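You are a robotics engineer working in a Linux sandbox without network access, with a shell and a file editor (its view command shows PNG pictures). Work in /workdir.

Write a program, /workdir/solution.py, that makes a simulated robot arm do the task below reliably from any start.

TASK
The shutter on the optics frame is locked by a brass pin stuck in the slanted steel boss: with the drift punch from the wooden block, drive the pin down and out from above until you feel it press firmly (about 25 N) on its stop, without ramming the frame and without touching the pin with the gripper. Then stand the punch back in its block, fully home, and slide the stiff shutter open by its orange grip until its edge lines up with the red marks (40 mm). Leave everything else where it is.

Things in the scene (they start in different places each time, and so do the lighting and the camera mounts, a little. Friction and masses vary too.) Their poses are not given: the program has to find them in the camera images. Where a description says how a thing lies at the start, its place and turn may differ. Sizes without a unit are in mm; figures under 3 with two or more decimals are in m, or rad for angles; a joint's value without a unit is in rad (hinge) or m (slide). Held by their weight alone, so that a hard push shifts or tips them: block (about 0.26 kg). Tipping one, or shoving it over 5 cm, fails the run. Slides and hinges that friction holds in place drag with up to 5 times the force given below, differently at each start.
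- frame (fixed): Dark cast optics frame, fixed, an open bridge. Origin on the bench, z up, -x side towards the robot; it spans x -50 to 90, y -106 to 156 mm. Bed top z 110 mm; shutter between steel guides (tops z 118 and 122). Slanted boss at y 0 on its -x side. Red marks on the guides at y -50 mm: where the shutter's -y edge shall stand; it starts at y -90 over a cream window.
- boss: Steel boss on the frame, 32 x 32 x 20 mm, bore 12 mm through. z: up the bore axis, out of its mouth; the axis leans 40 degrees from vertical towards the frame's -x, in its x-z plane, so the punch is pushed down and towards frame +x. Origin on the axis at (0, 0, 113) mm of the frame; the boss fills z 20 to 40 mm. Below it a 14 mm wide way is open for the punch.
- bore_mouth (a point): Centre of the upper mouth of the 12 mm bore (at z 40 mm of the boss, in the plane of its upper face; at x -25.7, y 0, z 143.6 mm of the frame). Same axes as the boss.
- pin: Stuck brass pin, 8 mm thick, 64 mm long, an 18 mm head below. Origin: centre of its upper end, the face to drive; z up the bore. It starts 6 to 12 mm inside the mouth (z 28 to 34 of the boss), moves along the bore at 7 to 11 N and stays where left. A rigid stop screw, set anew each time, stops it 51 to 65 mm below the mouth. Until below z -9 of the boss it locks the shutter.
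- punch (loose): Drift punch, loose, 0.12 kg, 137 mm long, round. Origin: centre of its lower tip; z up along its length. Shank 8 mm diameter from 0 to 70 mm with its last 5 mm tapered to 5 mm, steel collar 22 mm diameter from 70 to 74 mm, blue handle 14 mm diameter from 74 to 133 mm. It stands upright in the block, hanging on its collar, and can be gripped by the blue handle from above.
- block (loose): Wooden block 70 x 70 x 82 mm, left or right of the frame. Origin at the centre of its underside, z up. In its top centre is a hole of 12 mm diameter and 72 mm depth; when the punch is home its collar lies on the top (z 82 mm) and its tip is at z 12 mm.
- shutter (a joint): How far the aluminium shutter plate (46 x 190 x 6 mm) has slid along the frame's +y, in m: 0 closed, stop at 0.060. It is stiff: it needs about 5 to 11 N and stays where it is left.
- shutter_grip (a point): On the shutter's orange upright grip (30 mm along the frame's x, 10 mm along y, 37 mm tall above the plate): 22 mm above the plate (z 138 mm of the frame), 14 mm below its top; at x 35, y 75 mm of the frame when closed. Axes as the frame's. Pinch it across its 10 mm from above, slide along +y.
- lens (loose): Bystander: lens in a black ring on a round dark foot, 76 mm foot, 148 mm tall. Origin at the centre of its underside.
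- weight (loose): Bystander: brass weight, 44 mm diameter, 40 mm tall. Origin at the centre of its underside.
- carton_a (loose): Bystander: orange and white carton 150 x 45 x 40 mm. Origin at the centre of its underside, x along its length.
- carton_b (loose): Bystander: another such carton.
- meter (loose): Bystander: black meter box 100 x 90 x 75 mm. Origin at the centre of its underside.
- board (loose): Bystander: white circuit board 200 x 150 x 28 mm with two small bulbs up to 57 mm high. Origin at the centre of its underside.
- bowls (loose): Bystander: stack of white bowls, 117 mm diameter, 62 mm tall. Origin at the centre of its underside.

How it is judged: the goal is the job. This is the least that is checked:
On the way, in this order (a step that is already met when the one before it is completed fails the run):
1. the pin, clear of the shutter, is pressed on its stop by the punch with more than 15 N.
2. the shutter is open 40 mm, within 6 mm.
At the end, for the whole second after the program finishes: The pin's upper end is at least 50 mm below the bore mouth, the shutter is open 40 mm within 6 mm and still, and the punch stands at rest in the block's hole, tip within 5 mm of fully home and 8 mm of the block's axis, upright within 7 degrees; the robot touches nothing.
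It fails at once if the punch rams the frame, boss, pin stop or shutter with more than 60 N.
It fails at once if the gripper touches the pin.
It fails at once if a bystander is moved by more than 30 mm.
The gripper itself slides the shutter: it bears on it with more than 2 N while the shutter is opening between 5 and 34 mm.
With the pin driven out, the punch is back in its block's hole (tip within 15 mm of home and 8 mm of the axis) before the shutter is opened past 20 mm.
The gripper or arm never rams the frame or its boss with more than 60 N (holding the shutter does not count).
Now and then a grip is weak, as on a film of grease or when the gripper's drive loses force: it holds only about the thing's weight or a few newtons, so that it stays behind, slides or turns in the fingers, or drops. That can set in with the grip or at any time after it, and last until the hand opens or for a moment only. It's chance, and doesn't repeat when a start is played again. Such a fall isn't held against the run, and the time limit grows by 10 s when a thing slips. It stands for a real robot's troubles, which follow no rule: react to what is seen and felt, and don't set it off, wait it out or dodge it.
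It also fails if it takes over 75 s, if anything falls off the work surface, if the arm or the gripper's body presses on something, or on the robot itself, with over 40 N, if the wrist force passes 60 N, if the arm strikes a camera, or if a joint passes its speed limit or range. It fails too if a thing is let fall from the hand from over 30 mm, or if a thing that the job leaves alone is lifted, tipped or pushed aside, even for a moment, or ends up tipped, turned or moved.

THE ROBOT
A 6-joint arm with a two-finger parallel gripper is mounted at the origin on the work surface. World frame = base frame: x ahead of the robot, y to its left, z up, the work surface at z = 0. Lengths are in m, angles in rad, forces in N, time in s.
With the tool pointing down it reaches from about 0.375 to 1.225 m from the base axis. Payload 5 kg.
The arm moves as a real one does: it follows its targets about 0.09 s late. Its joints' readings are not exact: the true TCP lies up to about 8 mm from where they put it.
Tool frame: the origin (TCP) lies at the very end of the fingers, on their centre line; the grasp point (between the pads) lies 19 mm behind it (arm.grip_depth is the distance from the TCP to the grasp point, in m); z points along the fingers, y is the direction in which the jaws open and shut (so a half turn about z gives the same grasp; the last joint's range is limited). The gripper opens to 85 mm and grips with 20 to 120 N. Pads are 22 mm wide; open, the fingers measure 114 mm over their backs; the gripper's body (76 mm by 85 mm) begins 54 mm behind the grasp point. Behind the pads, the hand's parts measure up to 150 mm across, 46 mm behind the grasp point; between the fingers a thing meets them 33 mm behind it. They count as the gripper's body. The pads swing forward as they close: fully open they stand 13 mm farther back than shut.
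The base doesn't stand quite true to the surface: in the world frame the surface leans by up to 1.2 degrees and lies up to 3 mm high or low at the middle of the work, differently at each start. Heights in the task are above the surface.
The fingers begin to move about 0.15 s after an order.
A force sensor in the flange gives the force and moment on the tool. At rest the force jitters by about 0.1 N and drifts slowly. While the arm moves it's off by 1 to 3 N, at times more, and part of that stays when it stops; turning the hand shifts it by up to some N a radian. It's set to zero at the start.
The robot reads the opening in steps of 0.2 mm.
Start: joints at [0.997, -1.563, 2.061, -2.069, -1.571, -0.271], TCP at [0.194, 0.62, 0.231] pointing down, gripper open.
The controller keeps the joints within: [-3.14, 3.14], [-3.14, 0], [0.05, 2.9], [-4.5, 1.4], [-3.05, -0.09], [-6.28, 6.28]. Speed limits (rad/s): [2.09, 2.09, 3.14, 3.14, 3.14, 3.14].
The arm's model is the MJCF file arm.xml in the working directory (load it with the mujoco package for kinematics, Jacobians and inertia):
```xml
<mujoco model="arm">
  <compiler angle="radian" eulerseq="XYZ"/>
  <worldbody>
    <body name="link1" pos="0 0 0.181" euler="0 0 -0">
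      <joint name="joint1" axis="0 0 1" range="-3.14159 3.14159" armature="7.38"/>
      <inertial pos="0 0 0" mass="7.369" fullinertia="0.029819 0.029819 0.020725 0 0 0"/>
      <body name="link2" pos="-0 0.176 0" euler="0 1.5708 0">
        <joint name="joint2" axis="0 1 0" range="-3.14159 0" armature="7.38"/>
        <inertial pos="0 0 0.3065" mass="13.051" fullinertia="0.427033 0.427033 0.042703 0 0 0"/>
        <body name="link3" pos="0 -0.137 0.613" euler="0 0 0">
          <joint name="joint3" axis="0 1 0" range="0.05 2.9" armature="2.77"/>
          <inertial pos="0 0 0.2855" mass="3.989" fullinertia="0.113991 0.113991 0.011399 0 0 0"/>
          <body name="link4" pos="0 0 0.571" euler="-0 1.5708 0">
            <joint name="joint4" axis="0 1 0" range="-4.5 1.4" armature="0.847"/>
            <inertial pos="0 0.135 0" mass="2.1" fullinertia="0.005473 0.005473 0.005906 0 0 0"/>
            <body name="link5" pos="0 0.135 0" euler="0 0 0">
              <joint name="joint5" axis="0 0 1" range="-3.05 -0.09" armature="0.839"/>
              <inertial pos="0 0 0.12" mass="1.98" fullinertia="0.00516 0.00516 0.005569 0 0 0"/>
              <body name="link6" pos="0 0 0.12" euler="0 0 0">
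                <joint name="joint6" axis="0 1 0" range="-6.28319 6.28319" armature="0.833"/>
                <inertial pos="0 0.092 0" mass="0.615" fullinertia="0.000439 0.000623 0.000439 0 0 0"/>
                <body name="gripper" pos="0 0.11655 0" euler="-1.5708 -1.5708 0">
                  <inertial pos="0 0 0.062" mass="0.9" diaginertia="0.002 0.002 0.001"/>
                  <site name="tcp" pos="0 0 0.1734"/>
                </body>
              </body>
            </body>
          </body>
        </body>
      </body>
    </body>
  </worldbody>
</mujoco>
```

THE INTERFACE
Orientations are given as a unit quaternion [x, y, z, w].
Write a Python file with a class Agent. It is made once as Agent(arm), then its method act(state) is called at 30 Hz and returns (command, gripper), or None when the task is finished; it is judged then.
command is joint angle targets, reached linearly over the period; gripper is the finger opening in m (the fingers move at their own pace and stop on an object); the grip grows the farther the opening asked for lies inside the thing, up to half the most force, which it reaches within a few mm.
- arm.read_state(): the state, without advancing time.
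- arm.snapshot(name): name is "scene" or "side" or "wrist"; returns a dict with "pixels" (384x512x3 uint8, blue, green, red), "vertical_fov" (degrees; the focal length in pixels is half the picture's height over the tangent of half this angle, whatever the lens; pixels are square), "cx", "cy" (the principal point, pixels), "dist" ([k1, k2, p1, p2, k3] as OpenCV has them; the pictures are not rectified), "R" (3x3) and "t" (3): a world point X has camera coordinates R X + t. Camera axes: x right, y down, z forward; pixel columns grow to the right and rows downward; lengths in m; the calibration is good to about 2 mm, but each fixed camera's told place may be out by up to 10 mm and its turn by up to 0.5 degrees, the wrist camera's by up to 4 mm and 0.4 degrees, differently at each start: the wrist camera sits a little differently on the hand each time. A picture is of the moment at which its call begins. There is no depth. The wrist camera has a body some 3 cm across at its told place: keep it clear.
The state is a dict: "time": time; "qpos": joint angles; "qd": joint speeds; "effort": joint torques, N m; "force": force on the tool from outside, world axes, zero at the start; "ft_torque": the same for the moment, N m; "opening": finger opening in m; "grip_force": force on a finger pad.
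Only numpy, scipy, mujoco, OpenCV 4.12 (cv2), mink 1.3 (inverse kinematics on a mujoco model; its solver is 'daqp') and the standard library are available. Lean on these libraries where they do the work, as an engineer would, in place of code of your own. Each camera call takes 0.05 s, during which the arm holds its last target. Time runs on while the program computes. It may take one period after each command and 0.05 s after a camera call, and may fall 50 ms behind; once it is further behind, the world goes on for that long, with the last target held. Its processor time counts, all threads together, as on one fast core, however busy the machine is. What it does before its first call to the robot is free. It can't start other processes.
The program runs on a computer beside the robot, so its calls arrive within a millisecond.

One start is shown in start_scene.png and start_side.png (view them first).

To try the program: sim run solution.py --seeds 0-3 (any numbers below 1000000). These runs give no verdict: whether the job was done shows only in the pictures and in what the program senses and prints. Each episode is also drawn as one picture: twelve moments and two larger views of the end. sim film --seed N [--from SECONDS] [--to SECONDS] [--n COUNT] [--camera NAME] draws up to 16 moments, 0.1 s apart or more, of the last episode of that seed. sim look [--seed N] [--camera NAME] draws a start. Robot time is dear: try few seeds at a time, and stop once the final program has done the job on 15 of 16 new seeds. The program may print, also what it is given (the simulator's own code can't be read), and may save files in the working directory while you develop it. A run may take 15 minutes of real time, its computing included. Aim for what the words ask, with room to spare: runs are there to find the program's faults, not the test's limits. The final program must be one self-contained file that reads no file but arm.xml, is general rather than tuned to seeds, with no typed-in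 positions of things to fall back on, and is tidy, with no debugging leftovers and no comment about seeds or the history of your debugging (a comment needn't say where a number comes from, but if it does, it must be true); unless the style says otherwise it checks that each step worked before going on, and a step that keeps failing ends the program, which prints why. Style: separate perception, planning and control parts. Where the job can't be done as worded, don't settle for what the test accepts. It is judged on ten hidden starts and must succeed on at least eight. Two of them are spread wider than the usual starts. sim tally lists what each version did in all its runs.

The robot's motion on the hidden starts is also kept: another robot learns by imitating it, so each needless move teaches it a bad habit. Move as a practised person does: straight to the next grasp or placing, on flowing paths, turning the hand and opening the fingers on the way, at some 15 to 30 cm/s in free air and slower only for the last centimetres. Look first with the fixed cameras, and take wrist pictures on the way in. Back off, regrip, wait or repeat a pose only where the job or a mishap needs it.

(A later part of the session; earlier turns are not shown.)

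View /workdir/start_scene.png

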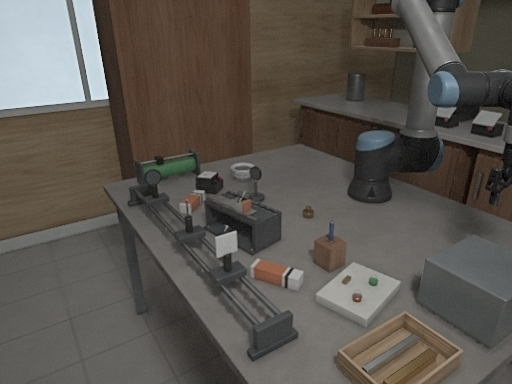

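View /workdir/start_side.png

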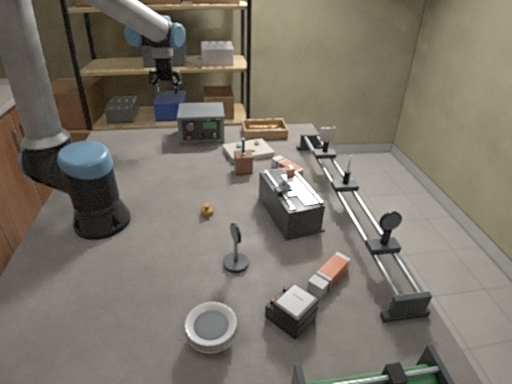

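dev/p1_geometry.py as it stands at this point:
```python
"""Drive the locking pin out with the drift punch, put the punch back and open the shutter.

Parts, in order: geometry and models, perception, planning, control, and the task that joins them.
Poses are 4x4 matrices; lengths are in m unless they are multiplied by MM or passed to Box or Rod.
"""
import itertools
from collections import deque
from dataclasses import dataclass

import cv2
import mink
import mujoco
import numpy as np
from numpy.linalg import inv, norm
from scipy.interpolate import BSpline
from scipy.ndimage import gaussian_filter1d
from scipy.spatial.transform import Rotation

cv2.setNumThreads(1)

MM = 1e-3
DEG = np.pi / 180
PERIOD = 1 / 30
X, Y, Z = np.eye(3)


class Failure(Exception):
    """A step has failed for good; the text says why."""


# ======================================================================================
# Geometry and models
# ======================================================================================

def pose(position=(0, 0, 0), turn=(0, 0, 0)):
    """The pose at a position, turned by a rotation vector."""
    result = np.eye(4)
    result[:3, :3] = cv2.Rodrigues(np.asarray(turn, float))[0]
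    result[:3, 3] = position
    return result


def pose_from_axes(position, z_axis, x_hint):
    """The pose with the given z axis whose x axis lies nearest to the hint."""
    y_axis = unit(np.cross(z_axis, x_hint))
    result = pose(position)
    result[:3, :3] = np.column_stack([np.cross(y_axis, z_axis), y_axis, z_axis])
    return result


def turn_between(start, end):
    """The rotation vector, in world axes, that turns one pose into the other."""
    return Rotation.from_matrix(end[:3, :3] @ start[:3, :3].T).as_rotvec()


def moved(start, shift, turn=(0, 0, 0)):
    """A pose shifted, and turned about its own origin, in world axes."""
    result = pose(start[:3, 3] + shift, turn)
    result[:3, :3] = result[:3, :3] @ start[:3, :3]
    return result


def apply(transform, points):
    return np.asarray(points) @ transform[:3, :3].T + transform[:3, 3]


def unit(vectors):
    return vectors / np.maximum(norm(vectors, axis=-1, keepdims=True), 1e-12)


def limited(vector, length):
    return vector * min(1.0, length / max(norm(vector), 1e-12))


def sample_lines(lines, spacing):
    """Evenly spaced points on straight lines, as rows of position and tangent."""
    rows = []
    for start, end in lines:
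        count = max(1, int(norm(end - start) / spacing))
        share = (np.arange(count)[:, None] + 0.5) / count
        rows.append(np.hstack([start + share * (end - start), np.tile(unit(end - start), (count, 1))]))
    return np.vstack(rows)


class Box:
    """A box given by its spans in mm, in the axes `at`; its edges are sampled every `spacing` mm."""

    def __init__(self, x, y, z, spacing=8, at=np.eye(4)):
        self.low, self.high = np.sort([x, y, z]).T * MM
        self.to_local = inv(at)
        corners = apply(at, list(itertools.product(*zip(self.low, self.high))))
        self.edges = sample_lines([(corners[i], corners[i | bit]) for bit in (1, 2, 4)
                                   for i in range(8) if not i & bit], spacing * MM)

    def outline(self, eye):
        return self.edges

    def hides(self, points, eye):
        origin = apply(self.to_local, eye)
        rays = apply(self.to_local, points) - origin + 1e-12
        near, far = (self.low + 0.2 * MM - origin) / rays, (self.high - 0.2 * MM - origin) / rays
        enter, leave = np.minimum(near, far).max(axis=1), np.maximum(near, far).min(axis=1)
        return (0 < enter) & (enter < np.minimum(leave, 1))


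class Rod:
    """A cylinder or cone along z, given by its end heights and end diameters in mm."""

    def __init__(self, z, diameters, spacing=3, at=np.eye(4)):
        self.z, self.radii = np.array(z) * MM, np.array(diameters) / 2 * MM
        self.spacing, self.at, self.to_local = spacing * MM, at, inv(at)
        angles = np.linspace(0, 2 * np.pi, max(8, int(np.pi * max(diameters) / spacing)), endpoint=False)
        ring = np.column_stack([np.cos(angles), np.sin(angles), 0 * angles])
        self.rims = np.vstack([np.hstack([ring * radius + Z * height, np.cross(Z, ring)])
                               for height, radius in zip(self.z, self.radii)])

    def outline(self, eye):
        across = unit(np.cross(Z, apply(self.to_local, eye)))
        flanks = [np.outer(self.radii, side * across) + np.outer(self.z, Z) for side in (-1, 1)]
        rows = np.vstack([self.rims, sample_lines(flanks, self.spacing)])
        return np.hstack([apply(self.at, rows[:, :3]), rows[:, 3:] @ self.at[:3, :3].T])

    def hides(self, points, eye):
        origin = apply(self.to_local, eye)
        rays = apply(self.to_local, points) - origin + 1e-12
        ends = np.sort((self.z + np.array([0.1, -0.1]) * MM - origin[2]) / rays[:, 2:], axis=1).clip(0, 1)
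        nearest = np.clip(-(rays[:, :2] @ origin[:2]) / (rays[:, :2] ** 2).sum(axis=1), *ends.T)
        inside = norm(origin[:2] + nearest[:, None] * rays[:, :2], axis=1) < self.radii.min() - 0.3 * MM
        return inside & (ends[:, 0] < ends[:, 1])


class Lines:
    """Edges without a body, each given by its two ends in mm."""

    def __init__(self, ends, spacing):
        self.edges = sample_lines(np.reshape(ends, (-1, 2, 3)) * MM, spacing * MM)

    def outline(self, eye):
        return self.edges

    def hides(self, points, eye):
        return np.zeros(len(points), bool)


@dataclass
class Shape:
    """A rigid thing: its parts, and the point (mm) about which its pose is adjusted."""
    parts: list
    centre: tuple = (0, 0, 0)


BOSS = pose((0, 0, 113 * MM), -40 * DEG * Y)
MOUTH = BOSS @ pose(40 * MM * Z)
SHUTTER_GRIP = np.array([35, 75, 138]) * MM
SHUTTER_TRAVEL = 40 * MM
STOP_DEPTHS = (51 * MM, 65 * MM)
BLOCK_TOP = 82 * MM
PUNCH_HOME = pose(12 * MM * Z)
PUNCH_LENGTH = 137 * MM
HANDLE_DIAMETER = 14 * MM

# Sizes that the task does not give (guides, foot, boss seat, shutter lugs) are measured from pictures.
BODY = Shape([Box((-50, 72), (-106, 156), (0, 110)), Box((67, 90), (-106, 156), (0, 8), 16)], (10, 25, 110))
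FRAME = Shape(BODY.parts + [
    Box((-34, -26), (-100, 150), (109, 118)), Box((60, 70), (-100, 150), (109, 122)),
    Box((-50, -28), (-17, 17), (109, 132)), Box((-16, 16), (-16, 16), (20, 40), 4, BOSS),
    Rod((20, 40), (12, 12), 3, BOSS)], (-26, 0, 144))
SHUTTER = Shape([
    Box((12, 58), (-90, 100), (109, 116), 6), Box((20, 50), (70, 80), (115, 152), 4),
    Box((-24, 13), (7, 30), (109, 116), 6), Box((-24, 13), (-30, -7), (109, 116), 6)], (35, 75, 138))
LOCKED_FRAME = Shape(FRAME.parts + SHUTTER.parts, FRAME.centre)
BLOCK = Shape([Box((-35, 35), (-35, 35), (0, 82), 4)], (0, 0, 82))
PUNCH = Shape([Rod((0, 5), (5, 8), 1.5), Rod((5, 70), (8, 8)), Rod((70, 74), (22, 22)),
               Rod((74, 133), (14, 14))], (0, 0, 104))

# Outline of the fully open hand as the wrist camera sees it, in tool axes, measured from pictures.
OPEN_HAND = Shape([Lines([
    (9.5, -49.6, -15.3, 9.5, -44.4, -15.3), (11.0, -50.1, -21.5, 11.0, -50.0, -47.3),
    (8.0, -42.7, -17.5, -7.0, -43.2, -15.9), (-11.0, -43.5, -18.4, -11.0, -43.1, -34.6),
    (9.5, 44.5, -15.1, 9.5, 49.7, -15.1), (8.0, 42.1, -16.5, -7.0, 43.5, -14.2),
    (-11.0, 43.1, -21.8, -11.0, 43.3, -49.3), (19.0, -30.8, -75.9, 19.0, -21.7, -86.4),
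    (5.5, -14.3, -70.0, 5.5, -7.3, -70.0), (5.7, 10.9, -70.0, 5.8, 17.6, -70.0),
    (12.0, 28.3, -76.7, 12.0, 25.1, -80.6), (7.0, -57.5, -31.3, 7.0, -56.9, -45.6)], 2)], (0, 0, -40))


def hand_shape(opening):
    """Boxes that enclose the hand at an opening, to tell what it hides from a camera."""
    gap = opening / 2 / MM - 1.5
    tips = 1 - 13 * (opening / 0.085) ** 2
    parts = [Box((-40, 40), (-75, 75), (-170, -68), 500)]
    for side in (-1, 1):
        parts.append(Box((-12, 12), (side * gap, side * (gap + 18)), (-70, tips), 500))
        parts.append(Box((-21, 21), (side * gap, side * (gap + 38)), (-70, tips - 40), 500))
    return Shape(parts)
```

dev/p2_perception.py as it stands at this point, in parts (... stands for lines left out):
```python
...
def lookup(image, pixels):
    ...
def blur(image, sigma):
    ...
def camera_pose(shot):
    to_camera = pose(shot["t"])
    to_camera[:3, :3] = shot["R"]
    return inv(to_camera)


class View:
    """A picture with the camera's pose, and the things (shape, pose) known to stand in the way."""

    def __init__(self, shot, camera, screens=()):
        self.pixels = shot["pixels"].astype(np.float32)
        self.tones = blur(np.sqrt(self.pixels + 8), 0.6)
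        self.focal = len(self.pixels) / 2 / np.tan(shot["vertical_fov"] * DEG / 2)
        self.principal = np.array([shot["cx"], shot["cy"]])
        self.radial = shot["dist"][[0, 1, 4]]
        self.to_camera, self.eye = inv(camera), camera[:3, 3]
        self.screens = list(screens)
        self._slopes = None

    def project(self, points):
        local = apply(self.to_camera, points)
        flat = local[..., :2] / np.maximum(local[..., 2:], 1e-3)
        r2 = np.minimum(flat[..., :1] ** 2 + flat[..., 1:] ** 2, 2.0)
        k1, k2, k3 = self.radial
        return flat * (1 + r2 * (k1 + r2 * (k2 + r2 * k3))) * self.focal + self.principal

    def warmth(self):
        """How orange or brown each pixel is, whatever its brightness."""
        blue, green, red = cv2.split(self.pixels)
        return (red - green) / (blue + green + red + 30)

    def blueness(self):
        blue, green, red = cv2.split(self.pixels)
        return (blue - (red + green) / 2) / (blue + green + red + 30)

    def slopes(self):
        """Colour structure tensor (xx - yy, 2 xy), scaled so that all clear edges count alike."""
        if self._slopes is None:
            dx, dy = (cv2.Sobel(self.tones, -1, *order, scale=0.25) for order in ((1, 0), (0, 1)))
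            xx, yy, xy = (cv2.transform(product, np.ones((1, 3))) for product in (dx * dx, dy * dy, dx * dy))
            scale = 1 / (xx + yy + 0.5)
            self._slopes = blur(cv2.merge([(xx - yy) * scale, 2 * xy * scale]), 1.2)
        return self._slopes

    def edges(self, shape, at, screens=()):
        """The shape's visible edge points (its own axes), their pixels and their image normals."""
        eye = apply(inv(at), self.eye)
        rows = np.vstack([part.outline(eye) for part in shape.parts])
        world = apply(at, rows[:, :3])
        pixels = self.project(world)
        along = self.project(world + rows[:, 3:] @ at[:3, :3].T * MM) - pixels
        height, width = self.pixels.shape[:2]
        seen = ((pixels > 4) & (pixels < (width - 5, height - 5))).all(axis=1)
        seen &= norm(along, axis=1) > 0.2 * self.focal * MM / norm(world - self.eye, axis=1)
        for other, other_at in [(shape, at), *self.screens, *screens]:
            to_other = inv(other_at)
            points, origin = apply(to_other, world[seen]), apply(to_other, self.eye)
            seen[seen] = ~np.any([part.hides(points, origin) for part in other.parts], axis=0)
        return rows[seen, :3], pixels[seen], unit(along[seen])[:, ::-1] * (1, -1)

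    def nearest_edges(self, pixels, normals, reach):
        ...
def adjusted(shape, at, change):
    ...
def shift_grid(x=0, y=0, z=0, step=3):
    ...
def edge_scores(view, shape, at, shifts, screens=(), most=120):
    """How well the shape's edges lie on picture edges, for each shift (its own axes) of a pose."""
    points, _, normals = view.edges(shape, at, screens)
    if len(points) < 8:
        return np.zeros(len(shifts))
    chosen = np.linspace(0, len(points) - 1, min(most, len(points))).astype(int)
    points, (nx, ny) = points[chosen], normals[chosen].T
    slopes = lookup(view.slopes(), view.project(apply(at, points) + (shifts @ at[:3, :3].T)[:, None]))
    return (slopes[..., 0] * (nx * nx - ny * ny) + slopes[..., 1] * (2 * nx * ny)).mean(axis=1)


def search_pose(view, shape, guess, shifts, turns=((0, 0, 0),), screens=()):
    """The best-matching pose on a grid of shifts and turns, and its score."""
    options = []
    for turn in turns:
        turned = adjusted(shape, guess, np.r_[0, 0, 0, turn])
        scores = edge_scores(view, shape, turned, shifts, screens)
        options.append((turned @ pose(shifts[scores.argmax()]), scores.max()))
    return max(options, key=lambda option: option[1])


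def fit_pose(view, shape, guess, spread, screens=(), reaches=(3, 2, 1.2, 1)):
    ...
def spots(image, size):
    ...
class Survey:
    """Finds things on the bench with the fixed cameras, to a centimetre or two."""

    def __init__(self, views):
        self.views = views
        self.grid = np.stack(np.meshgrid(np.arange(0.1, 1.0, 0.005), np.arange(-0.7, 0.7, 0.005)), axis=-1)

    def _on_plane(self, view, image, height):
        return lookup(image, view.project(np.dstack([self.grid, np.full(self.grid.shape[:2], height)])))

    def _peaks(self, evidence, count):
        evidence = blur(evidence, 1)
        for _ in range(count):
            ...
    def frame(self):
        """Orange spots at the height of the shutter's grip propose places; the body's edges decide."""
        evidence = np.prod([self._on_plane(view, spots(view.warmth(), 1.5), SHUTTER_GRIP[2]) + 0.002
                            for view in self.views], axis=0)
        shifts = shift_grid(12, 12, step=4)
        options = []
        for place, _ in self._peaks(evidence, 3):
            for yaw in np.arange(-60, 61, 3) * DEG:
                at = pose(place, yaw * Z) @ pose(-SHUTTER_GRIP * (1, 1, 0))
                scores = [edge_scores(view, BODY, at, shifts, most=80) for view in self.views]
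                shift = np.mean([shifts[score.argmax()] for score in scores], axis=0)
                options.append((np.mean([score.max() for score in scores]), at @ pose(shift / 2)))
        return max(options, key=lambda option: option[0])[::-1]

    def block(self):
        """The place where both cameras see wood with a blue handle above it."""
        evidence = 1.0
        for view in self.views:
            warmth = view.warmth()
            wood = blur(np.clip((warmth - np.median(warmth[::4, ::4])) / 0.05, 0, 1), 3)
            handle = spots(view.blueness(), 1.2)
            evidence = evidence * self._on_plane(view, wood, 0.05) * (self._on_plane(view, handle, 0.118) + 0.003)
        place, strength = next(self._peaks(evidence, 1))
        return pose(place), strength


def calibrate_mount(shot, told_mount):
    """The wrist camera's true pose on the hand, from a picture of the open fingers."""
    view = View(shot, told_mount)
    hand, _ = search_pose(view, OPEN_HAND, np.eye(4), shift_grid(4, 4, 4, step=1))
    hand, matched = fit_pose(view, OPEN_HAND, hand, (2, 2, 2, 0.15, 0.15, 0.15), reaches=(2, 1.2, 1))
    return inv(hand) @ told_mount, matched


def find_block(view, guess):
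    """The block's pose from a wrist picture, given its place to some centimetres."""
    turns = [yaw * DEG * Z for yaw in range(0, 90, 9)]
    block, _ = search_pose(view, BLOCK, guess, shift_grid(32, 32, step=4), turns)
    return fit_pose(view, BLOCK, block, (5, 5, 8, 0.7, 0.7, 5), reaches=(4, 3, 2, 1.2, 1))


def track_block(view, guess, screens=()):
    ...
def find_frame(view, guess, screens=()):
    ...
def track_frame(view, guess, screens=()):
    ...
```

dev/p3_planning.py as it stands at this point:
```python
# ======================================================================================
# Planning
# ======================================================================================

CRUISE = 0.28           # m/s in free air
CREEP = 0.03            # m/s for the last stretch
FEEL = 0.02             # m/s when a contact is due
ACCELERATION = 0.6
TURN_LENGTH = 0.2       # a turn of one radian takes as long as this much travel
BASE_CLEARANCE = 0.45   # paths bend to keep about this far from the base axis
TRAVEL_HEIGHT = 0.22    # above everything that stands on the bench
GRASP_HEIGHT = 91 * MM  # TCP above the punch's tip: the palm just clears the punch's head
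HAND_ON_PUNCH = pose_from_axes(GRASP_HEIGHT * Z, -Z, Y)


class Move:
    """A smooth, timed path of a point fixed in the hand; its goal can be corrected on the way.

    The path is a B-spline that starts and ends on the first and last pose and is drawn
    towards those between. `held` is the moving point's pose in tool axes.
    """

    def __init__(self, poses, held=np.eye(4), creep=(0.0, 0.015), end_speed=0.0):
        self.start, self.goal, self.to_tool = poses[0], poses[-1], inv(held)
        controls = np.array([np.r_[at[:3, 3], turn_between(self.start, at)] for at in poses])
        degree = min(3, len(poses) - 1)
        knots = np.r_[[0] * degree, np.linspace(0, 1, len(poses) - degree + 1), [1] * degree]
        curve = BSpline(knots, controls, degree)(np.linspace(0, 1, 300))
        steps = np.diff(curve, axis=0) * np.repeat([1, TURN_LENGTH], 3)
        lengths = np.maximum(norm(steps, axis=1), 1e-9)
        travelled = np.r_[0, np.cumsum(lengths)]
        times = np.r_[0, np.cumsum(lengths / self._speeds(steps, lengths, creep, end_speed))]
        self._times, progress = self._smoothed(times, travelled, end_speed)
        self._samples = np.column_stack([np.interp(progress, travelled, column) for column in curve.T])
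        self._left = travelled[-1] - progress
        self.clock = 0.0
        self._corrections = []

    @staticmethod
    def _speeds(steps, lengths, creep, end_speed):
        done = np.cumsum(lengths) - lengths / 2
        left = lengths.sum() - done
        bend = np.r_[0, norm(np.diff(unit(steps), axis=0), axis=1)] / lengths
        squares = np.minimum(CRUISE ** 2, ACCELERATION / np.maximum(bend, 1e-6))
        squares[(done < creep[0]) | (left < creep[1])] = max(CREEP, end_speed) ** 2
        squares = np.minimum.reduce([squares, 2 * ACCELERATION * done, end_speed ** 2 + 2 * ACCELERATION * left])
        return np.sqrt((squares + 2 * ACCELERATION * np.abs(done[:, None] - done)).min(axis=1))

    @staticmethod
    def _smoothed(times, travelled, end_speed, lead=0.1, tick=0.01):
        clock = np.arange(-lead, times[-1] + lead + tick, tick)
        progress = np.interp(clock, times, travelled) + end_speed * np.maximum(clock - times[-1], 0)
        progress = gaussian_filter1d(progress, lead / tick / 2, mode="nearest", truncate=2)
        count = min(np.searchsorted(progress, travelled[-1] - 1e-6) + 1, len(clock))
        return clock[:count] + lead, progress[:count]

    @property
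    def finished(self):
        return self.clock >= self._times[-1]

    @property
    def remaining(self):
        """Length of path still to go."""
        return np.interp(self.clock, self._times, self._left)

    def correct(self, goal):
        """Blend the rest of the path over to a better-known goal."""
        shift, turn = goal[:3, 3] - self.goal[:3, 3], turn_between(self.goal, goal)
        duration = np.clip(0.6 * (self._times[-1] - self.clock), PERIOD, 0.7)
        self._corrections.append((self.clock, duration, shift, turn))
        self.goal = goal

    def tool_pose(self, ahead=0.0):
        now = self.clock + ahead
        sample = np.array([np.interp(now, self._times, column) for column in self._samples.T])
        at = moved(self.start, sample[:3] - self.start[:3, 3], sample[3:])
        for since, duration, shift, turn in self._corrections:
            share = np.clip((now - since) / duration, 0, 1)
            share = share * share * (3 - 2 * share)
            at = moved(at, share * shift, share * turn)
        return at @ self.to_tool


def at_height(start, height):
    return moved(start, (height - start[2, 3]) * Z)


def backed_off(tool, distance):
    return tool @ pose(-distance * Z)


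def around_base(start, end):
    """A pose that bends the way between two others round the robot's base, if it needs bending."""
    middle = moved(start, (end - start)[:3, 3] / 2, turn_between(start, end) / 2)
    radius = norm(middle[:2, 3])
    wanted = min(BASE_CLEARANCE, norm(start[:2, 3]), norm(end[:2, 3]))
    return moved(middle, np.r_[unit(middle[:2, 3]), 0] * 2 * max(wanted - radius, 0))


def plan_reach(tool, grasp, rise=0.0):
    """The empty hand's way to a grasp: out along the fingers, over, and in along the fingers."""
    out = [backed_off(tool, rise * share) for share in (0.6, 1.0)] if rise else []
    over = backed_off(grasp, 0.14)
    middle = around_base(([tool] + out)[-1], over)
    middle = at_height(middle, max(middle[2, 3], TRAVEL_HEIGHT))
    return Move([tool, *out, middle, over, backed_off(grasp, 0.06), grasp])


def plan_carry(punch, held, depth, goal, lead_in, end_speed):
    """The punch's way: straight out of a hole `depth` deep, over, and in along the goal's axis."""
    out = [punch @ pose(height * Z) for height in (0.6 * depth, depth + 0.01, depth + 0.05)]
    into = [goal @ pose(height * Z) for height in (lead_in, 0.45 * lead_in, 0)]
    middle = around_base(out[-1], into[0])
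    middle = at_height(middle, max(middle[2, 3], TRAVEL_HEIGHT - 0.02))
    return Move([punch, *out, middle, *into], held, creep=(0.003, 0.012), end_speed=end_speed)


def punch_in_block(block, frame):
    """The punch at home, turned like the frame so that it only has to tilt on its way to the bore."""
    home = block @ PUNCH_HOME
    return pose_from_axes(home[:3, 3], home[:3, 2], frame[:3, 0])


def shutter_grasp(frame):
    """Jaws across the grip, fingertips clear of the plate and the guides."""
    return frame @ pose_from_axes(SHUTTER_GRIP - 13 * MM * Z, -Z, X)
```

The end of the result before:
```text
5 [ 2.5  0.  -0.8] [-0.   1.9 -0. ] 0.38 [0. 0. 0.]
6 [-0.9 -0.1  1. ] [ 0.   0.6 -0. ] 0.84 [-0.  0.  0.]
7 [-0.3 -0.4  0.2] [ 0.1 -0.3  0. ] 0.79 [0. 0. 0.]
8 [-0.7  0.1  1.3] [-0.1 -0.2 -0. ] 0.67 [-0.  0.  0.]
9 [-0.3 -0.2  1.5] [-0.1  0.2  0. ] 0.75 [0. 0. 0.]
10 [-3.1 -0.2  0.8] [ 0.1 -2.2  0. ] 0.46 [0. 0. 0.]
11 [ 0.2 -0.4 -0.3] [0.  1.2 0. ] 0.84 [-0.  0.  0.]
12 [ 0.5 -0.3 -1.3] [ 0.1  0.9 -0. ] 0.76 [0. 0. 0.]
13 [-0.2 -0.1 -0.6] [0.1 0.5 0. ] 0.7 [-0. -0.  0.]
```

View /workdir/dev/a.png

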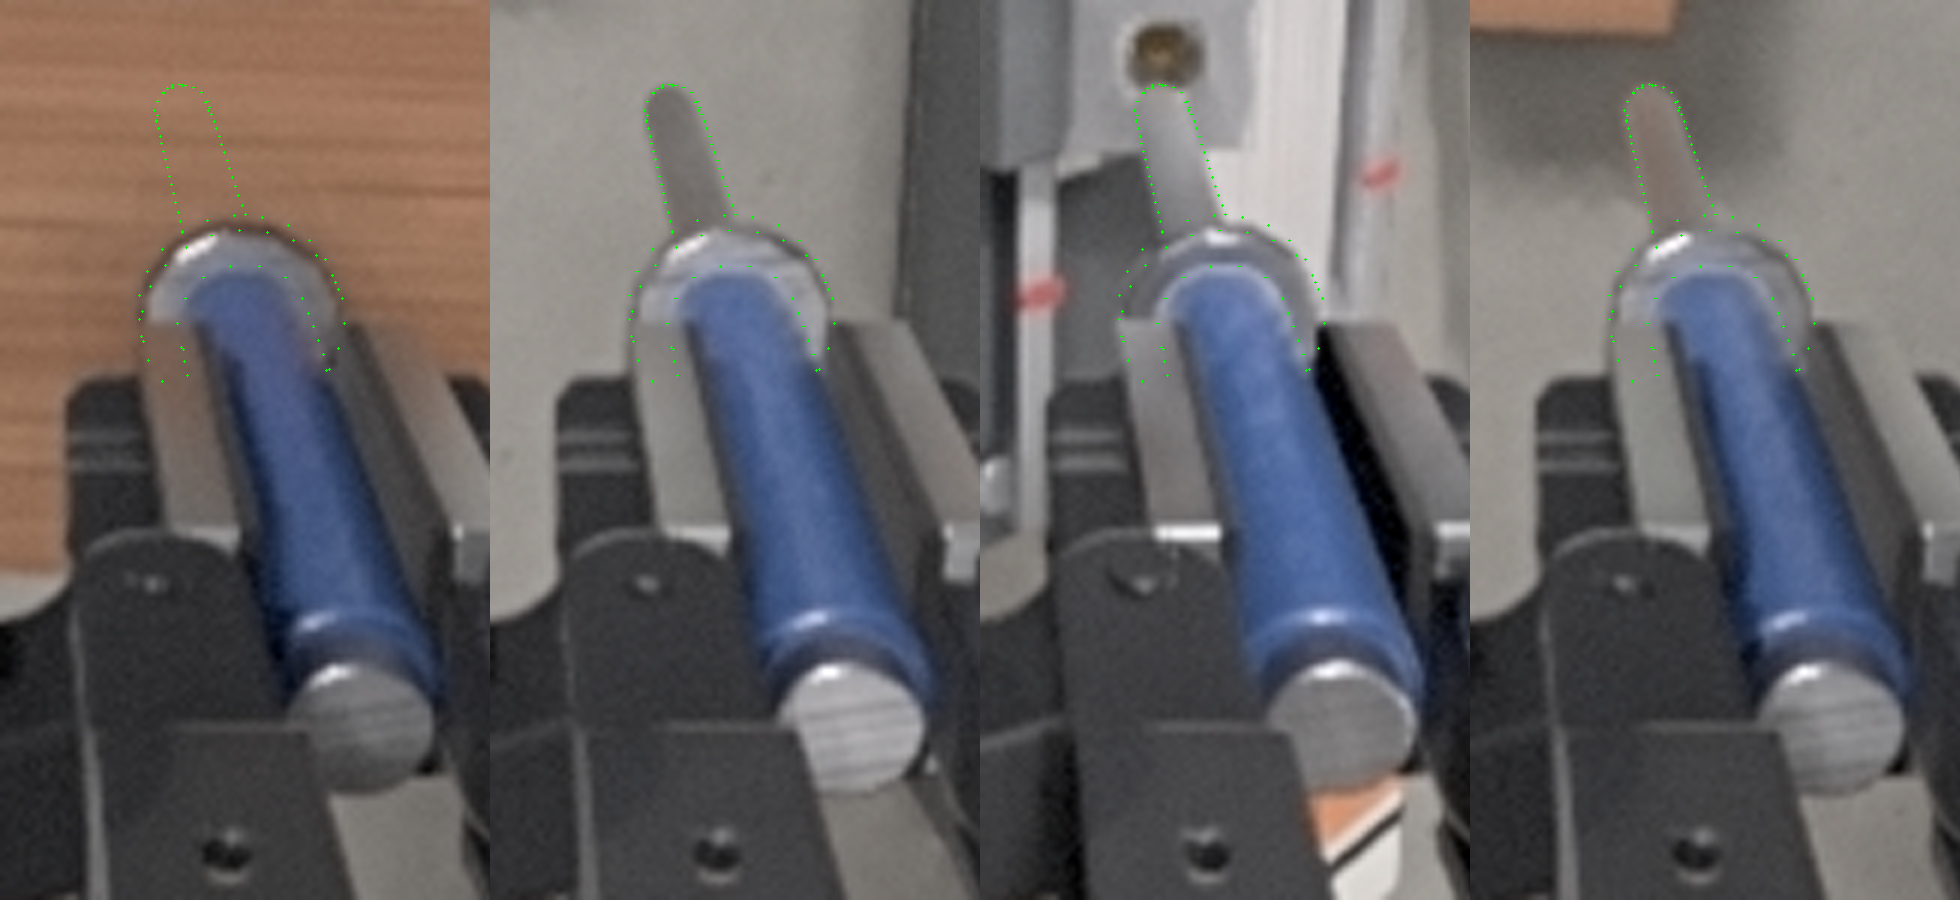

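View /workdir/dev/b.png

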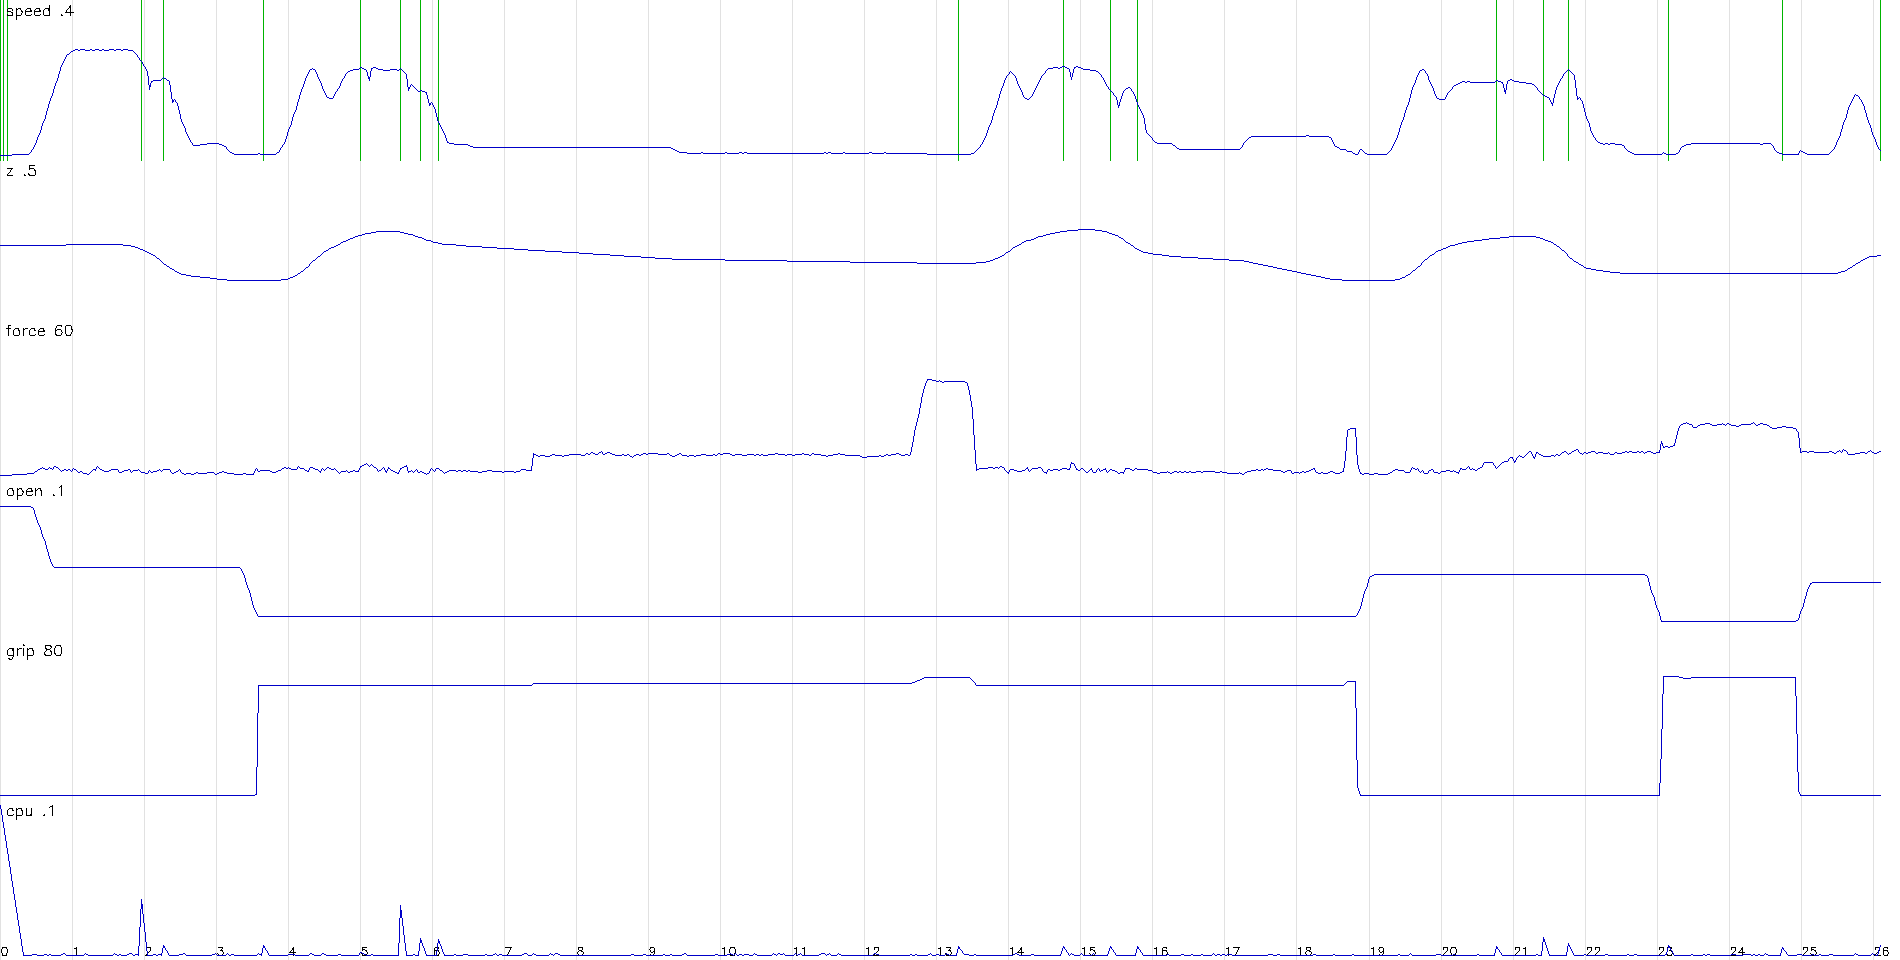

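```bash
cd /workdir/dev; python - <<'E'
s=open('p1_geometry.py').read()
s=s.replace('''class Failure(Exception):
    """A step has failed for good; the text says why."""
''','''class Mishap(Exception):
    """A step went wrong and can be tried again; the text says what happened."""


class Failure(Exception):
    """The job cannot be finished; the text says why."""
''')
s=s.replace('''class Rod:
''','''    def distances(self, points):
        local = apply(self.to_local, points)
        return norm(local - local.clip(self.low, self.high), axis=1)


class Rod:
''').replace('''np.minimum(leave, 1))


    def distances''','''np.minimum(leave, 1))

    def distances''')
s=s.replace('''BLOCK_TOP = 82 * MM
PUNCH_HOME = pose(12 * MM * Z)
PUNCH_LENGTH = 137 * MM
HANDLE_DIAMETER = 14 * MM
''','''BLOCK_MOUTH = pose(82 * MM * Z)
SHANK_LENGTH = 70 * MM
PUNCH_HOME = BLOCK_MOUTH @ pose(-SHANK_LENGTH * Z)
HANDLE_MIDDLE = 104 * MM
''')
s=s.replace("Rod((74, 133), (14, 14))], (0, 0, 104))","Rod((74, 132), (14, 14), 6), Rod((132, 137), (10, 10), 2)], (0, 0, 104))")
i=s.index('def hand_shape')
s=s[:i]+'''def hand_shape(opening):
    """Boxes that stand for the hand at an opening, in tool axes."""
    gap = opening / 2 / MM
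    tips = -13 * (opening / 0.085) ** 2
    parts = [Box((-38, 38), (-43, 43), (-170, -100), 30), Box((-8, 8), (-60, 60), (-100, -68), 30)]
    for side in (-1, 1):
        parts.append(Box((-12, 12), (side * gap, side * (gap + 15)), (tips - 45, tips), 30))
        parts.append(Box((-20, 20), (side * gap, side * (gap + 38)), (-100, tips - 42), 30))
    return Shape(parts)


'''
open('p1_geometry.py','w').write(s)

s=open('p2_perception.py').read()
s=s[:s.index('def find_block')]
s=s.replace('''        self._slopes = None

''','''
''').replace('''    def warmth(self):''','''    @cached_property
    def warmth(self):''').replace('''    def blueness(self):''','''    @cached_property
    def blueness(self):''').replace('view.warmth()','view.warmth').replace('view.blueness()','view.blueness').replace('view.slopes()','view.slopes')
a=s.index('    def slopes(self)');b=s.index('    def edges(self')
s=s[:a]+'''    @cached_property
    def blue(self):
        """1 where a pixel has the colour of the punch's handle, 0 where it clearly has not."""
        return np.clip((blur(self.blueness, 0.8) - 0.045) / 0.04, 0, 1)

    @cached_property
    def slopes(self):
        """Colour structure tensor (xx - yy, 2 xy), scaled so that all clear edges count alike."""
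        dx, dy = (cv2.Sobel(self.tones, -1, *order, scale=0.25) for order in ((1, 0), (0, 1)))
        xx, yy, xy = (cv2.transform(product, np.ones((1, 3))) for product in (dx * dx, dy * dy, dx * dy))
        scale = 1 / (xx + yy + 0.5)
        return blur(cv2.merge([(xx - yy) * scale, 2 * xy * scale]), 1.2)

    def on_plane(self, pixels, height):
        """The points at a height that some pixels show."""
        matrix = np.array([[self.focal, 0, self.principal[0]], [0, self.focal, self.principal[1]], [0, 0, 1]])
        flat = cv2.undistortPoints(np.reshape(pixels, (-1, 1, 2)), matrix, self.distortion)[:, 0]
        rays = np.column_stack([flat, np.ones(len(flat))]) @ self.to_camera[:3, :3]
        return self.eye + rays * (height - self.eye[2]) / rays[:, 2:]

'''+s[b:]
s=s.replace('self.radial = shot["dist"][[0, 1, 4]]','self.distortion = np.asarray(shot["dist"])').replace('k1, k2, k3 = self.radial','k1, k2, _, _, k3 = self.distortion')
s=s.replace('''def search_pose(view, shape, guess, shifts, turns=((0, 0, 0),), screens=()):''','''def punch_scores(view, shape, at, shifts, screens=()):
    """Edge scores, plus how well the blue in the picture starts and ends where the handle would."""
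    towards_eye = unit(apply(inv(at), view.eye) * (1, 1, 0))
    handle = np.outer(np.linspace(77, 129, 14), Z) + 7 * towards_eye
    beyond = np.array([10 * towards_eye + 74 * Z, 10 * towards_eye + 68 * Z, 137 * Z, 140 * Z])
    points = apply(at, np.vstack([handle, beyond]) * MM)
    blue = lookup(view.blue, view.project(points + (shifts @ at[:3, :3].T)[:, None]))
    colour = blue[:, :len(handle)].mean(axis=1) - 0.5 * blue[:, len(handle):].mean(axis=1)
    return edge_scores(view, shape, at, shifts, screens, most=80) + 0.5 * colour


def search_pose(view, shape, guess, shifts, turns=((0, 0, 0),), screens=(), score=edge_scores):''').replace("scores = edge_scores(view, shape, turned, shifts, screens)","scores = score(view, shape, turned, shifts, screens)")
s=s.replace("self._on_plane","self._from_above").replace("def _on_plane","def _from_above")
s=s.replace('''        return pose(place), strength

''','''        return pose(place), strength

    def handle(self, near):
        """The likeliest place of the blue handle lying within reach of a point."""
        nearness = np.exp(-0.5 * (norm(self.grid - near[:2], axis=2) / 0.4) ** 2).astype(np.float32)
        handles = [spots(view.blueness, 1.2) for view in self.views]
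        evidence = np.max([np.prod([self._from_above(view, handle, height) + 0.003
                                    for view, handle in zip(self.views, handles)], axis=0)
                           for height in (0.01, 0.04, 0.125)], axis=0)
        return next(self._peaks(evidence * nearness, 1))[0]

''')
s+='''def lying_punch(view, bench_height):
    """The best pose for a punch lying level where the picture has its largest blue patch, or None."""
    count, labels, stats, _ = cv2.connectedComponentsWithStats((view.blue > 0.5).astype(np.uint8))
    options = []
    for label in sorted(range(1, count), key=lambda label: -stats[label, cv2.CC_STAT_AREA])[:3]:
        if stats[label, cv2.CC_STAT_AREA] < 40:
            break
        pixels = np.argwhere(labels == label)[:, ::-1].astype(float)
        for height in bench_height + np.array([9, 22, 37, 50, 70, 91, 119, 128]) * MM:
            patch = view.on_plane(pixels, height)
            middle = patch.mean(axis=0)
            length = np.linalg.eigh(np.cov(patch.T))[1][:, -1]
            for axis in (length, -length):
                guess = pose_from_axes(middle - HANDLE_MIDDLE * axis, axis, np.cross(Z, axis))
                options.append(search_pose(view, PUNCH, guess, shift_grid(2, 0, 6, step=2), score=punch_scores))
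    return max(options, key=lambda option: option[1], default=(None, 0.0))


class World:
    """What is known of the things, kept up to date from pictures.

    Wrist pictures put each thing where the joint readings say the hand would meet it,
    so the arm's own errors drop out close to where a picture was taken.
    """

    GOOD_MATCH = 0.55       # share of a thing's edges that must be found
    GOOD_PUNCH = 0.45       # least punch score

    def __init__(self, tool, shots):
        self._told_mount = inv(tool) @ camera_pose(shots["wrist"])
        self._mount, matched = calibrate_mount(shots["wrist"], self._told_mount)
        if matched < self.GOOD_MATCH:
            print("The fingers were not recognised; using the told place of the wrist camera.")
            self._mount = self._told_mount
        survey = self._survey(shots)
        self.frame, frame_score = survey.frame()
        self.block, block_score = survey.block()
        if frame_score < 0.18 or block_score < 5e-5:
            raise Failure("the fixed cameras do not show both the frame and the block")
        self.frame_seen = self.block_seen = False
        self.travel = 0.0                       # of the shutter
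        self.punch = self.block @ PUNCH_HOME    # where it stands or lies when not held
        self.held = None                        # its pose in tool axes when held

    @staticmethod
    def _survey(shots):
        return Survey([View(shots[name], camera_pose(shots[name])) for name in ("scene", "side")])

    @property
    def bore(self):
        return self.frame @ MOUTH

    @property
    def socket(self):
        """The mouth of the block's hole."""
        return self.block @ BLOCK_MOUTH

    @property
    def shutter(self):
        return self.frame @ pose(self.travel * Y)

    @property
    def fixtures(self):
        return [(FRAME, self.frame), (SHUTTER, self.shutter), (BLOCK, self.block)]

    def wrist_view(self, shot, opening):
        tool = camera_pose(shot) @ inv(self._told_mount)
        return View(shot, tool @ self._mount, [(hand_shape(opening), tool)], tool)

    def _held_punch(self, view):
        return [] if self.held is None else [(PUNCH, view.tool @ self.held)]

    def see_block(self, view):
        screens = self._held_punch(view) + [(BODY, self.frame)]
        if self.block_seen:
            guess, _ = search_pose(view, BLOCK, self.block, shift_grid(10, 10, step=2), screens=screens)
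            block, matched = fit_pose(view, BLOCK, guess, (4, 4, 3, 0.5, 0.5, 3), screens)
        else:
            turns = [yaw * DEG * Z for yaw in range(0, 90, 9)]
            guess, _ = search_pose(view, BLOCK, self.block, shift_grid(32, 32, step=4), turns, screens)
            block, matched = fit_pose(view, BLOCK, guess, (5, 5, 8, 0.7, 0.7, 5), screens, (4, 3, 2, 1.2, 1))
        self.block_seen = matched >= self.GOOD_MATCH
        if self.block_seen:
            self.block = block
            if not self.frame_seen:
                self.frame = at_height(self.frame, block[2, 3])
        return self.block_seen

    def see_frame(self, view):
        """Update the frame while the shutter is still closed."""
        screens = self._held_punch(view)
        if self.frame_seen:
            guess, _ = search_pose(view, LOCKED_FRAME, self.frame, shift_grid(8, 8, step=2), screens=screens)
            frame, matched = fit_pose(view, LOCKED_FRAME, guess, (3, 3, 3, 0.7, 0.7, 0.7), screens)
        else:
            turns = [yaw * DEG * Z for yaw in (-4, -2, 0, 2, 4)]
            guess, _ = search_pose(view, LOCKED_FRAME, self.frame, shift_grid(28, 28, step=4), turns, screens)
            frame, matched = fit_pose(view, LOCKED_FRAME, guess, (5, 5, 8, 1, 1, 2), screens, (4, 3, 2, 2, 1.2, 1))
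        self.frame_seen = matched >= self.GOOD_MATCH
        if self.frame_seen:
            self.frame = frame
        return self.frame_seen

    def see_shutter(self, view):
        """Update the frame and, against it, the shutter's travel."""
        frame, frame_matched = fit_pose(view, FRAME, self.frame, (1, 1, 1, 0.2, 0.2, 0.2), [(SHUTTER, self.shutter)])
        screens = [(FRAME, frame)]
        guess, _ = search_pose(view, SHUTTER, frame @ pose(self.travel * Y), shift_grid(y=45, step=1), screens=screens)
        shutter, matched = fit_pose(view, SHUTTER, guess, (0, 3, 0, 0, 0, 0), screens)
        if min(matched, frame_matched) < 0.4:
            return False
        self.frame, self.travel = frame, (inv(frame) @ shutter)[1, 3]
        return True

    def see_held_punch(self, view):
        """Update the punch's pose in the hand; returns whether it has slipped there."""
        expected = view.tool @ self.held
        turns = [angle * DEG * X for angle in range(-36, 37, 4)]
        found, score = search_pose(view, PUNCH, expected @ pose(-15 * MM * Z), shift_grid(0, 6, 31, step=1.5),
                                   turns, self.fixtures, punch_scores)
        kept, _ = fit_pose(view, PUNCH, expected, (0.3, 0.5, 0.7, 0.3, 0.1, 0), self.fixtures, (1.5, 1))
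        found, _ = fit_pose(view, PUNCH, found, (0.3, 2, 2, 2, 0.1, 0), self.fixtures, (2, 1.2, 1))
        kept_score, found_score = (punch_scores(view, PUNCH, at, shift_grid(), self.fixtures)[0] for at in (kept, found))
        slipped = norm((found - expected)[:3, 3]) > 3 * MM and found_score > kept_score + 0.06
        self.held = inv(view.tool) @ (found if slipped else kept)
        return slipped

    def see_punch(self, view, guess):
        """Look for the loose punch within a centimetre and some degrees of a guess."""
        turns = [np.array([a, b, 0]) * DEG for a in (-5, 0, 5) for b in (-5, 0, 5)]
        found, score = search_pose(view, PUNCH, guess, shift_grid(8, 8, 4, step=2), turns, self.fixtures, punch_scores)
        if score >= self.GOOD_PUNCH:
            self.punch, _ = fit_pose(view, PUNCH, found, (2, 2, 2, 2, 2, 0), self.fixtures, (2, 1.2, 1))
        return score >= self.GOOD_PUNCH

    def see_fallen_punch(self, view):
        guess, score = lying_punch(view, self.block[2, 3])
        return score >= self.GOOD_PUNCH and self.see_punch(view, guess)

    def guess_fallen_punch(self, shots, near):
        return self._survey(shots).handle(near)


'''
s=s.replace('''    def __init__(self, shot, camera, screens=()):
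''','''    def __init__(self, shot, camera, screens=(), tool=None):
''').replace('''        self.screens = list(screens)
''','''        self.screens, self.tool = list(screens), tool
''').replace('''"""A picture with the camera's pose, and the things (shape, pose) known to stand in the way."""''','''"""A picture, its camera's pose, the screens (shape, pose) in its way and the tool's pose at the time."""''')
open('p2_perception.py','w').write(s)
s=open('p1_geometry.py').read()
s=s.replace("from dataclasses import dataclass\n","from dataclasses import dataclass\nfrom functools import cached_property\n")
s=s.replace('''def apply(transform''','''def at_height(start, height):
    return moved(start, (height - start[2, 3]) * Z)


def apply(transform''')
open('p1_geometry.py','w').write(s)
E
cat > p3_planning.py <<'E'
# ======================================================================================
# Planning
# ======================================================================================

CRUISE = 0.28           # m/s in free air
CREEP = 0.035           # m/s for the last stretch
FEEL = 0.015            # m/s where a contact may come
ACCELERATION = 0.6
TURN_LENGTH = 0.2       # a turn of one radian takes as long as this much travel
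BASE_CLEARANCE = 0.45   # paths bend to keep about this far from the base axis
TRAVEL_HEIGHT = 0.22    # above everything that stands between the block and the frame
STANDOFF = 5 * MM       # a carry ends this far short of a hole
HAND_ON_PUNCH = pose_from_axes(91 * MM * Z, -Z, Y)      # the palm just clears the punch's head
HAND_ON_SHUTTER = pose_from_axes(SHUTTER_GRIP - 13 * MM * Z, -Z, X)     # the fingertips clear the guides


class Move:
    """A smooth, timed path of a point fixed in the hand; its goal can be corrected on the way.

    The path is a B-spline that starts and ends on the first and last pose and is drawn
    towards those between. `held` is the moving point's pose in tool axes.
    """

    def __init__(self, poses, held=np.eye(4), creep=0.01, end_speed=0.0):
        self.start, self.goal, self.to_tool = poses[0], poses[-1], inv(held)
        degree = min(3, len(poses) - 1)
        knots = np.r_[[0] * degree, np.linspace(0, 1, len(poses) - degree + 1), [1] * degree]
        curve = BSpline(knots, self._controls(poses), degree)(np.linspace(0, 1, 300))
        steps = np.diff(curve, axis=0) * np.repeat([1, TURN_LENGTH], 3)
        lengths = np.maximum(norm(steps, axis=1), 1e-9)
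        travelled = np.r_[0, np.cumsum(lengths)]
        times = np.r_[0, np.cumsum(lengths / self._speeds(steps, lengths, creep, end_speed))]
        self._times, progress = self._smoothed(times, travelled, end_speed)
        self._samples = np.column_stack([np.interp(progress, travelled, column) for column in curve.T])
        self._left = travelled[-1] - progress
        self.length = travelled[-1]
        self.clock = 0.0
        self._corrections = []

    @staticmethod
    def _controls(poses):
        """Positions and turns from the start, each turn taken the same way round as the one before."""
        turns = [np.zeros(3)]
        for at in poses[1:]:
            turn = turn_between(poses[0], at)
            turns.append(min(turn, turn - 2 * np.pi * unit(turn), key=lambda way: norm(way - turns[-1])))
        return np.hstack([[at[:3, 3] for at in poses], turns])

    @staticmethod
    def _speeds(steps, lengths, creep, end_speed):
        done = np.cumsum(lengths) - lengths / 2
        left = lengths.sum() - done
        bend = np.r_[0, norm(np.diff(unit(steps), axis=0), axis=1)] / lengths
        squares = np.minimum(CRUISE ** 2, 1.5 * ACCELERATION / np.maximum(bend, 1e-6))
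        squares[left < creep] = CREEP ** 2
        squares = np.minimum.reduce([squares, 2 * ACCELERATION * done, end_speed ** 2 + 2 * ACCELERATION * left])
        return np.sqrt((squares + 2 * ACCELERATION * np.abs(done[:, None] - done)).min(axis=1))

    @staticmethod
    def _smoothed(times, travelled, end_speed, lead=0.1, tick=0.01):
        clock = np.arange(-lead, times[-1] + lead + tick, tick)
        progress = np.interp(clock, times, travelled) + end_speed * np.maximum(clock - times[-1], 0)
        progress = gaussian_filter1d(progress, lead / tick / 2, mode="nearest", truncate=2)
        count = min(np.searchsorted(progress, travelled[-1] - 1e-6) + 1, len(clock))
        return clock[:count] + lead, progress[:count]

    @property
    def finished(self):
        return self.clock >= self._times[-1]

    @property
    def remaining(self):
        """Length of path still to go."""
        return np.interp(self.clock, self._times, self._left)

    def correct(self, goal):
        """Blend the rest of the path over to a better-known goal."""
        shift, turn = goal[:3, 3] - self.goal[:3, 3], turn_between(self.goal, goal)
        duration = np.clip(0.6 * (self._times[-1] - self.clock), PERIOD, 0.7)
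        self._corrections.append((self.clock, duration, shift, turn))
        self.goal = goal

    def tool_pose(self):
        sample = np.array([np.interp(self.clock, self._times, column) for column in self._samples.T])
        at = moved(self.start, sample[:3] - self.start[:3, 3], sample[3:])
        for since, duration, shift, turn in self._corrections:
            share = np.clip((self.clock - since) / duration, 0, 1)
            share = share * share * (3 - 2 * share)
            at = moved(at, share * shift, share * turn)
        return at @ self.to_tool


def backed_off(tool, distance):
    return tool @ pose(-distance * Z)


def spun(at, x_hint):
    """A pose spun about its z axis until its x axis lies nearest to the hint."""
    return pose_from_axes(at[:3, 3], at[:3, 2], x_hint)


def depth_in(hole, punch):
    """How deep the punch's tip is in a hole (negative above it); None if it is off the hole's axis."""
    tip = apply(inv(hole), punch[:3, 3])
    aligned = norm(tip[:2]) < 10 * MM and hole[:3, 2] @ punch[:3, 2] > np.cos(20 * DEG)
    return -tip[2] if aligned else None


def crossing(start, end, height):
    """The pose between two others that draws a path up to a height and round the robot's base."""
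    middle = moved(start, (end - start)[:3, 3] / 2, turn_between(start, end) / 2)
    wanted = min(BASE_CLEARANCE, norm(start[:2, 3]), norm(end[:2, 3]))
    outwards = unit(middle[:3, 3] * (1, 1, 0)) * 2 * max(wanted - norm(middle[:2, 3]), 0)
    return moved(middle, outwards + max(height - middle[2, 3], 0) * Z)


def plan_reach(tool, grasp, leaving, end_speed=0.0):
    """The empty hand's way to a grasp: out along the fingers if `leaving` a thing, over, and in."""
    offset = apply(inv(grasp), tool[:3, 3])
    if norm(offset[:2]) < 0.02 and -0.12 < offset[2] < 0.02 and norm(turn_between(tool, grasp)) < 25 * DEG:
        return Move([tool, backed_off(grasp, max(-offset[2], 0) * 0.7), grasp], end_speed=end_speed)
    out = [tool] + [backed_off(tool, distance) for distance in (0.06, 0.12) if leaving]
    into = [backed_off(grasp, distance) for distance in (0.14, 0.06, 0)]
    return Move([*out, crossing(out[-1], into[0], TRAVEL_HEIGHT), *into], end_speed=end_speed)


def plan_carry(punch, held, way_out, hole):
    """The held punch's way: straight along the vector `way_out`, over, and in to just short of a hole."""
    goal = hole @ pose(STANDOFF * Z)
    tip = apply(inv(goal), punch[:3, 3])
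    if not way_out.any() and norm(tip) < 0.12 and tip[2] > -2 * STANDOFF:
        over = goal @ pose((max(tip[2], 0) * 0.5 + norm(tip[:2]) * 0.5 + 0.01) * Z)
        return Move([punch, over, over, goal], held, end_speed=FEEL)
    out = [moved(punch, share * way_out) for share in ((0, 0.3, 0.7, 1) if way_out.any() else (0,))]
    into = [goal @ pose(height * Z) for height in (0.075, 0.03, 0)]
    return Move([*out, crossing(out[-1], into[0], TRAVEL_HEIGHT - 0.02), *into], held, end_speed=FEEL)


def clearance(tool, opening, fixtures):
    """Least distance from the hand and its camera to the frame and the block."""
    hand = hand_shape(opening).parts + [Box((60, 98), (-42, -4), (-162, -125), 30), Box((-45, 45), (-45, 45), (-300, -170), 30)]
    points = apply(tool, np.vstack([part.edges[:, :3] for part in hand]))
    return min(part.distances(apply(inv(at), points)).min()
               for shape, at in fixtures for part in shape.parts if isinstance(part, Box))


def slanted_grasp(punch, opening, fixtures):
    """A grasp of a lying punch with the pads' lower corners, slanted so that it can be stood upright.

    Returns the punch's pose, spun so that its x axis is the level jaw axis, and the tool's pose.
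    """
    punch = spun(punch, np.cross(Z, punch[:3, 2]) * -1)
    for slant, place in itertools.product((45, 55, 65), (108, 120, 94)):
        corner = pose(np.array([0, -7, place]) * MM, -slant * DEG * X) @ pose_from_axes((0, 0, 0), -Z, Y)
        grasp = punch @ corner @ pose(11 * MM * X)
        if min(clearance(backed_off(grasp, back), opening, fixtures) for back in (0, 0.04, 0.08)) > 2 * MM:
            return punch, grasp
    raise Failure("the fallen punch lies where the hand cannot get at it")


E
```

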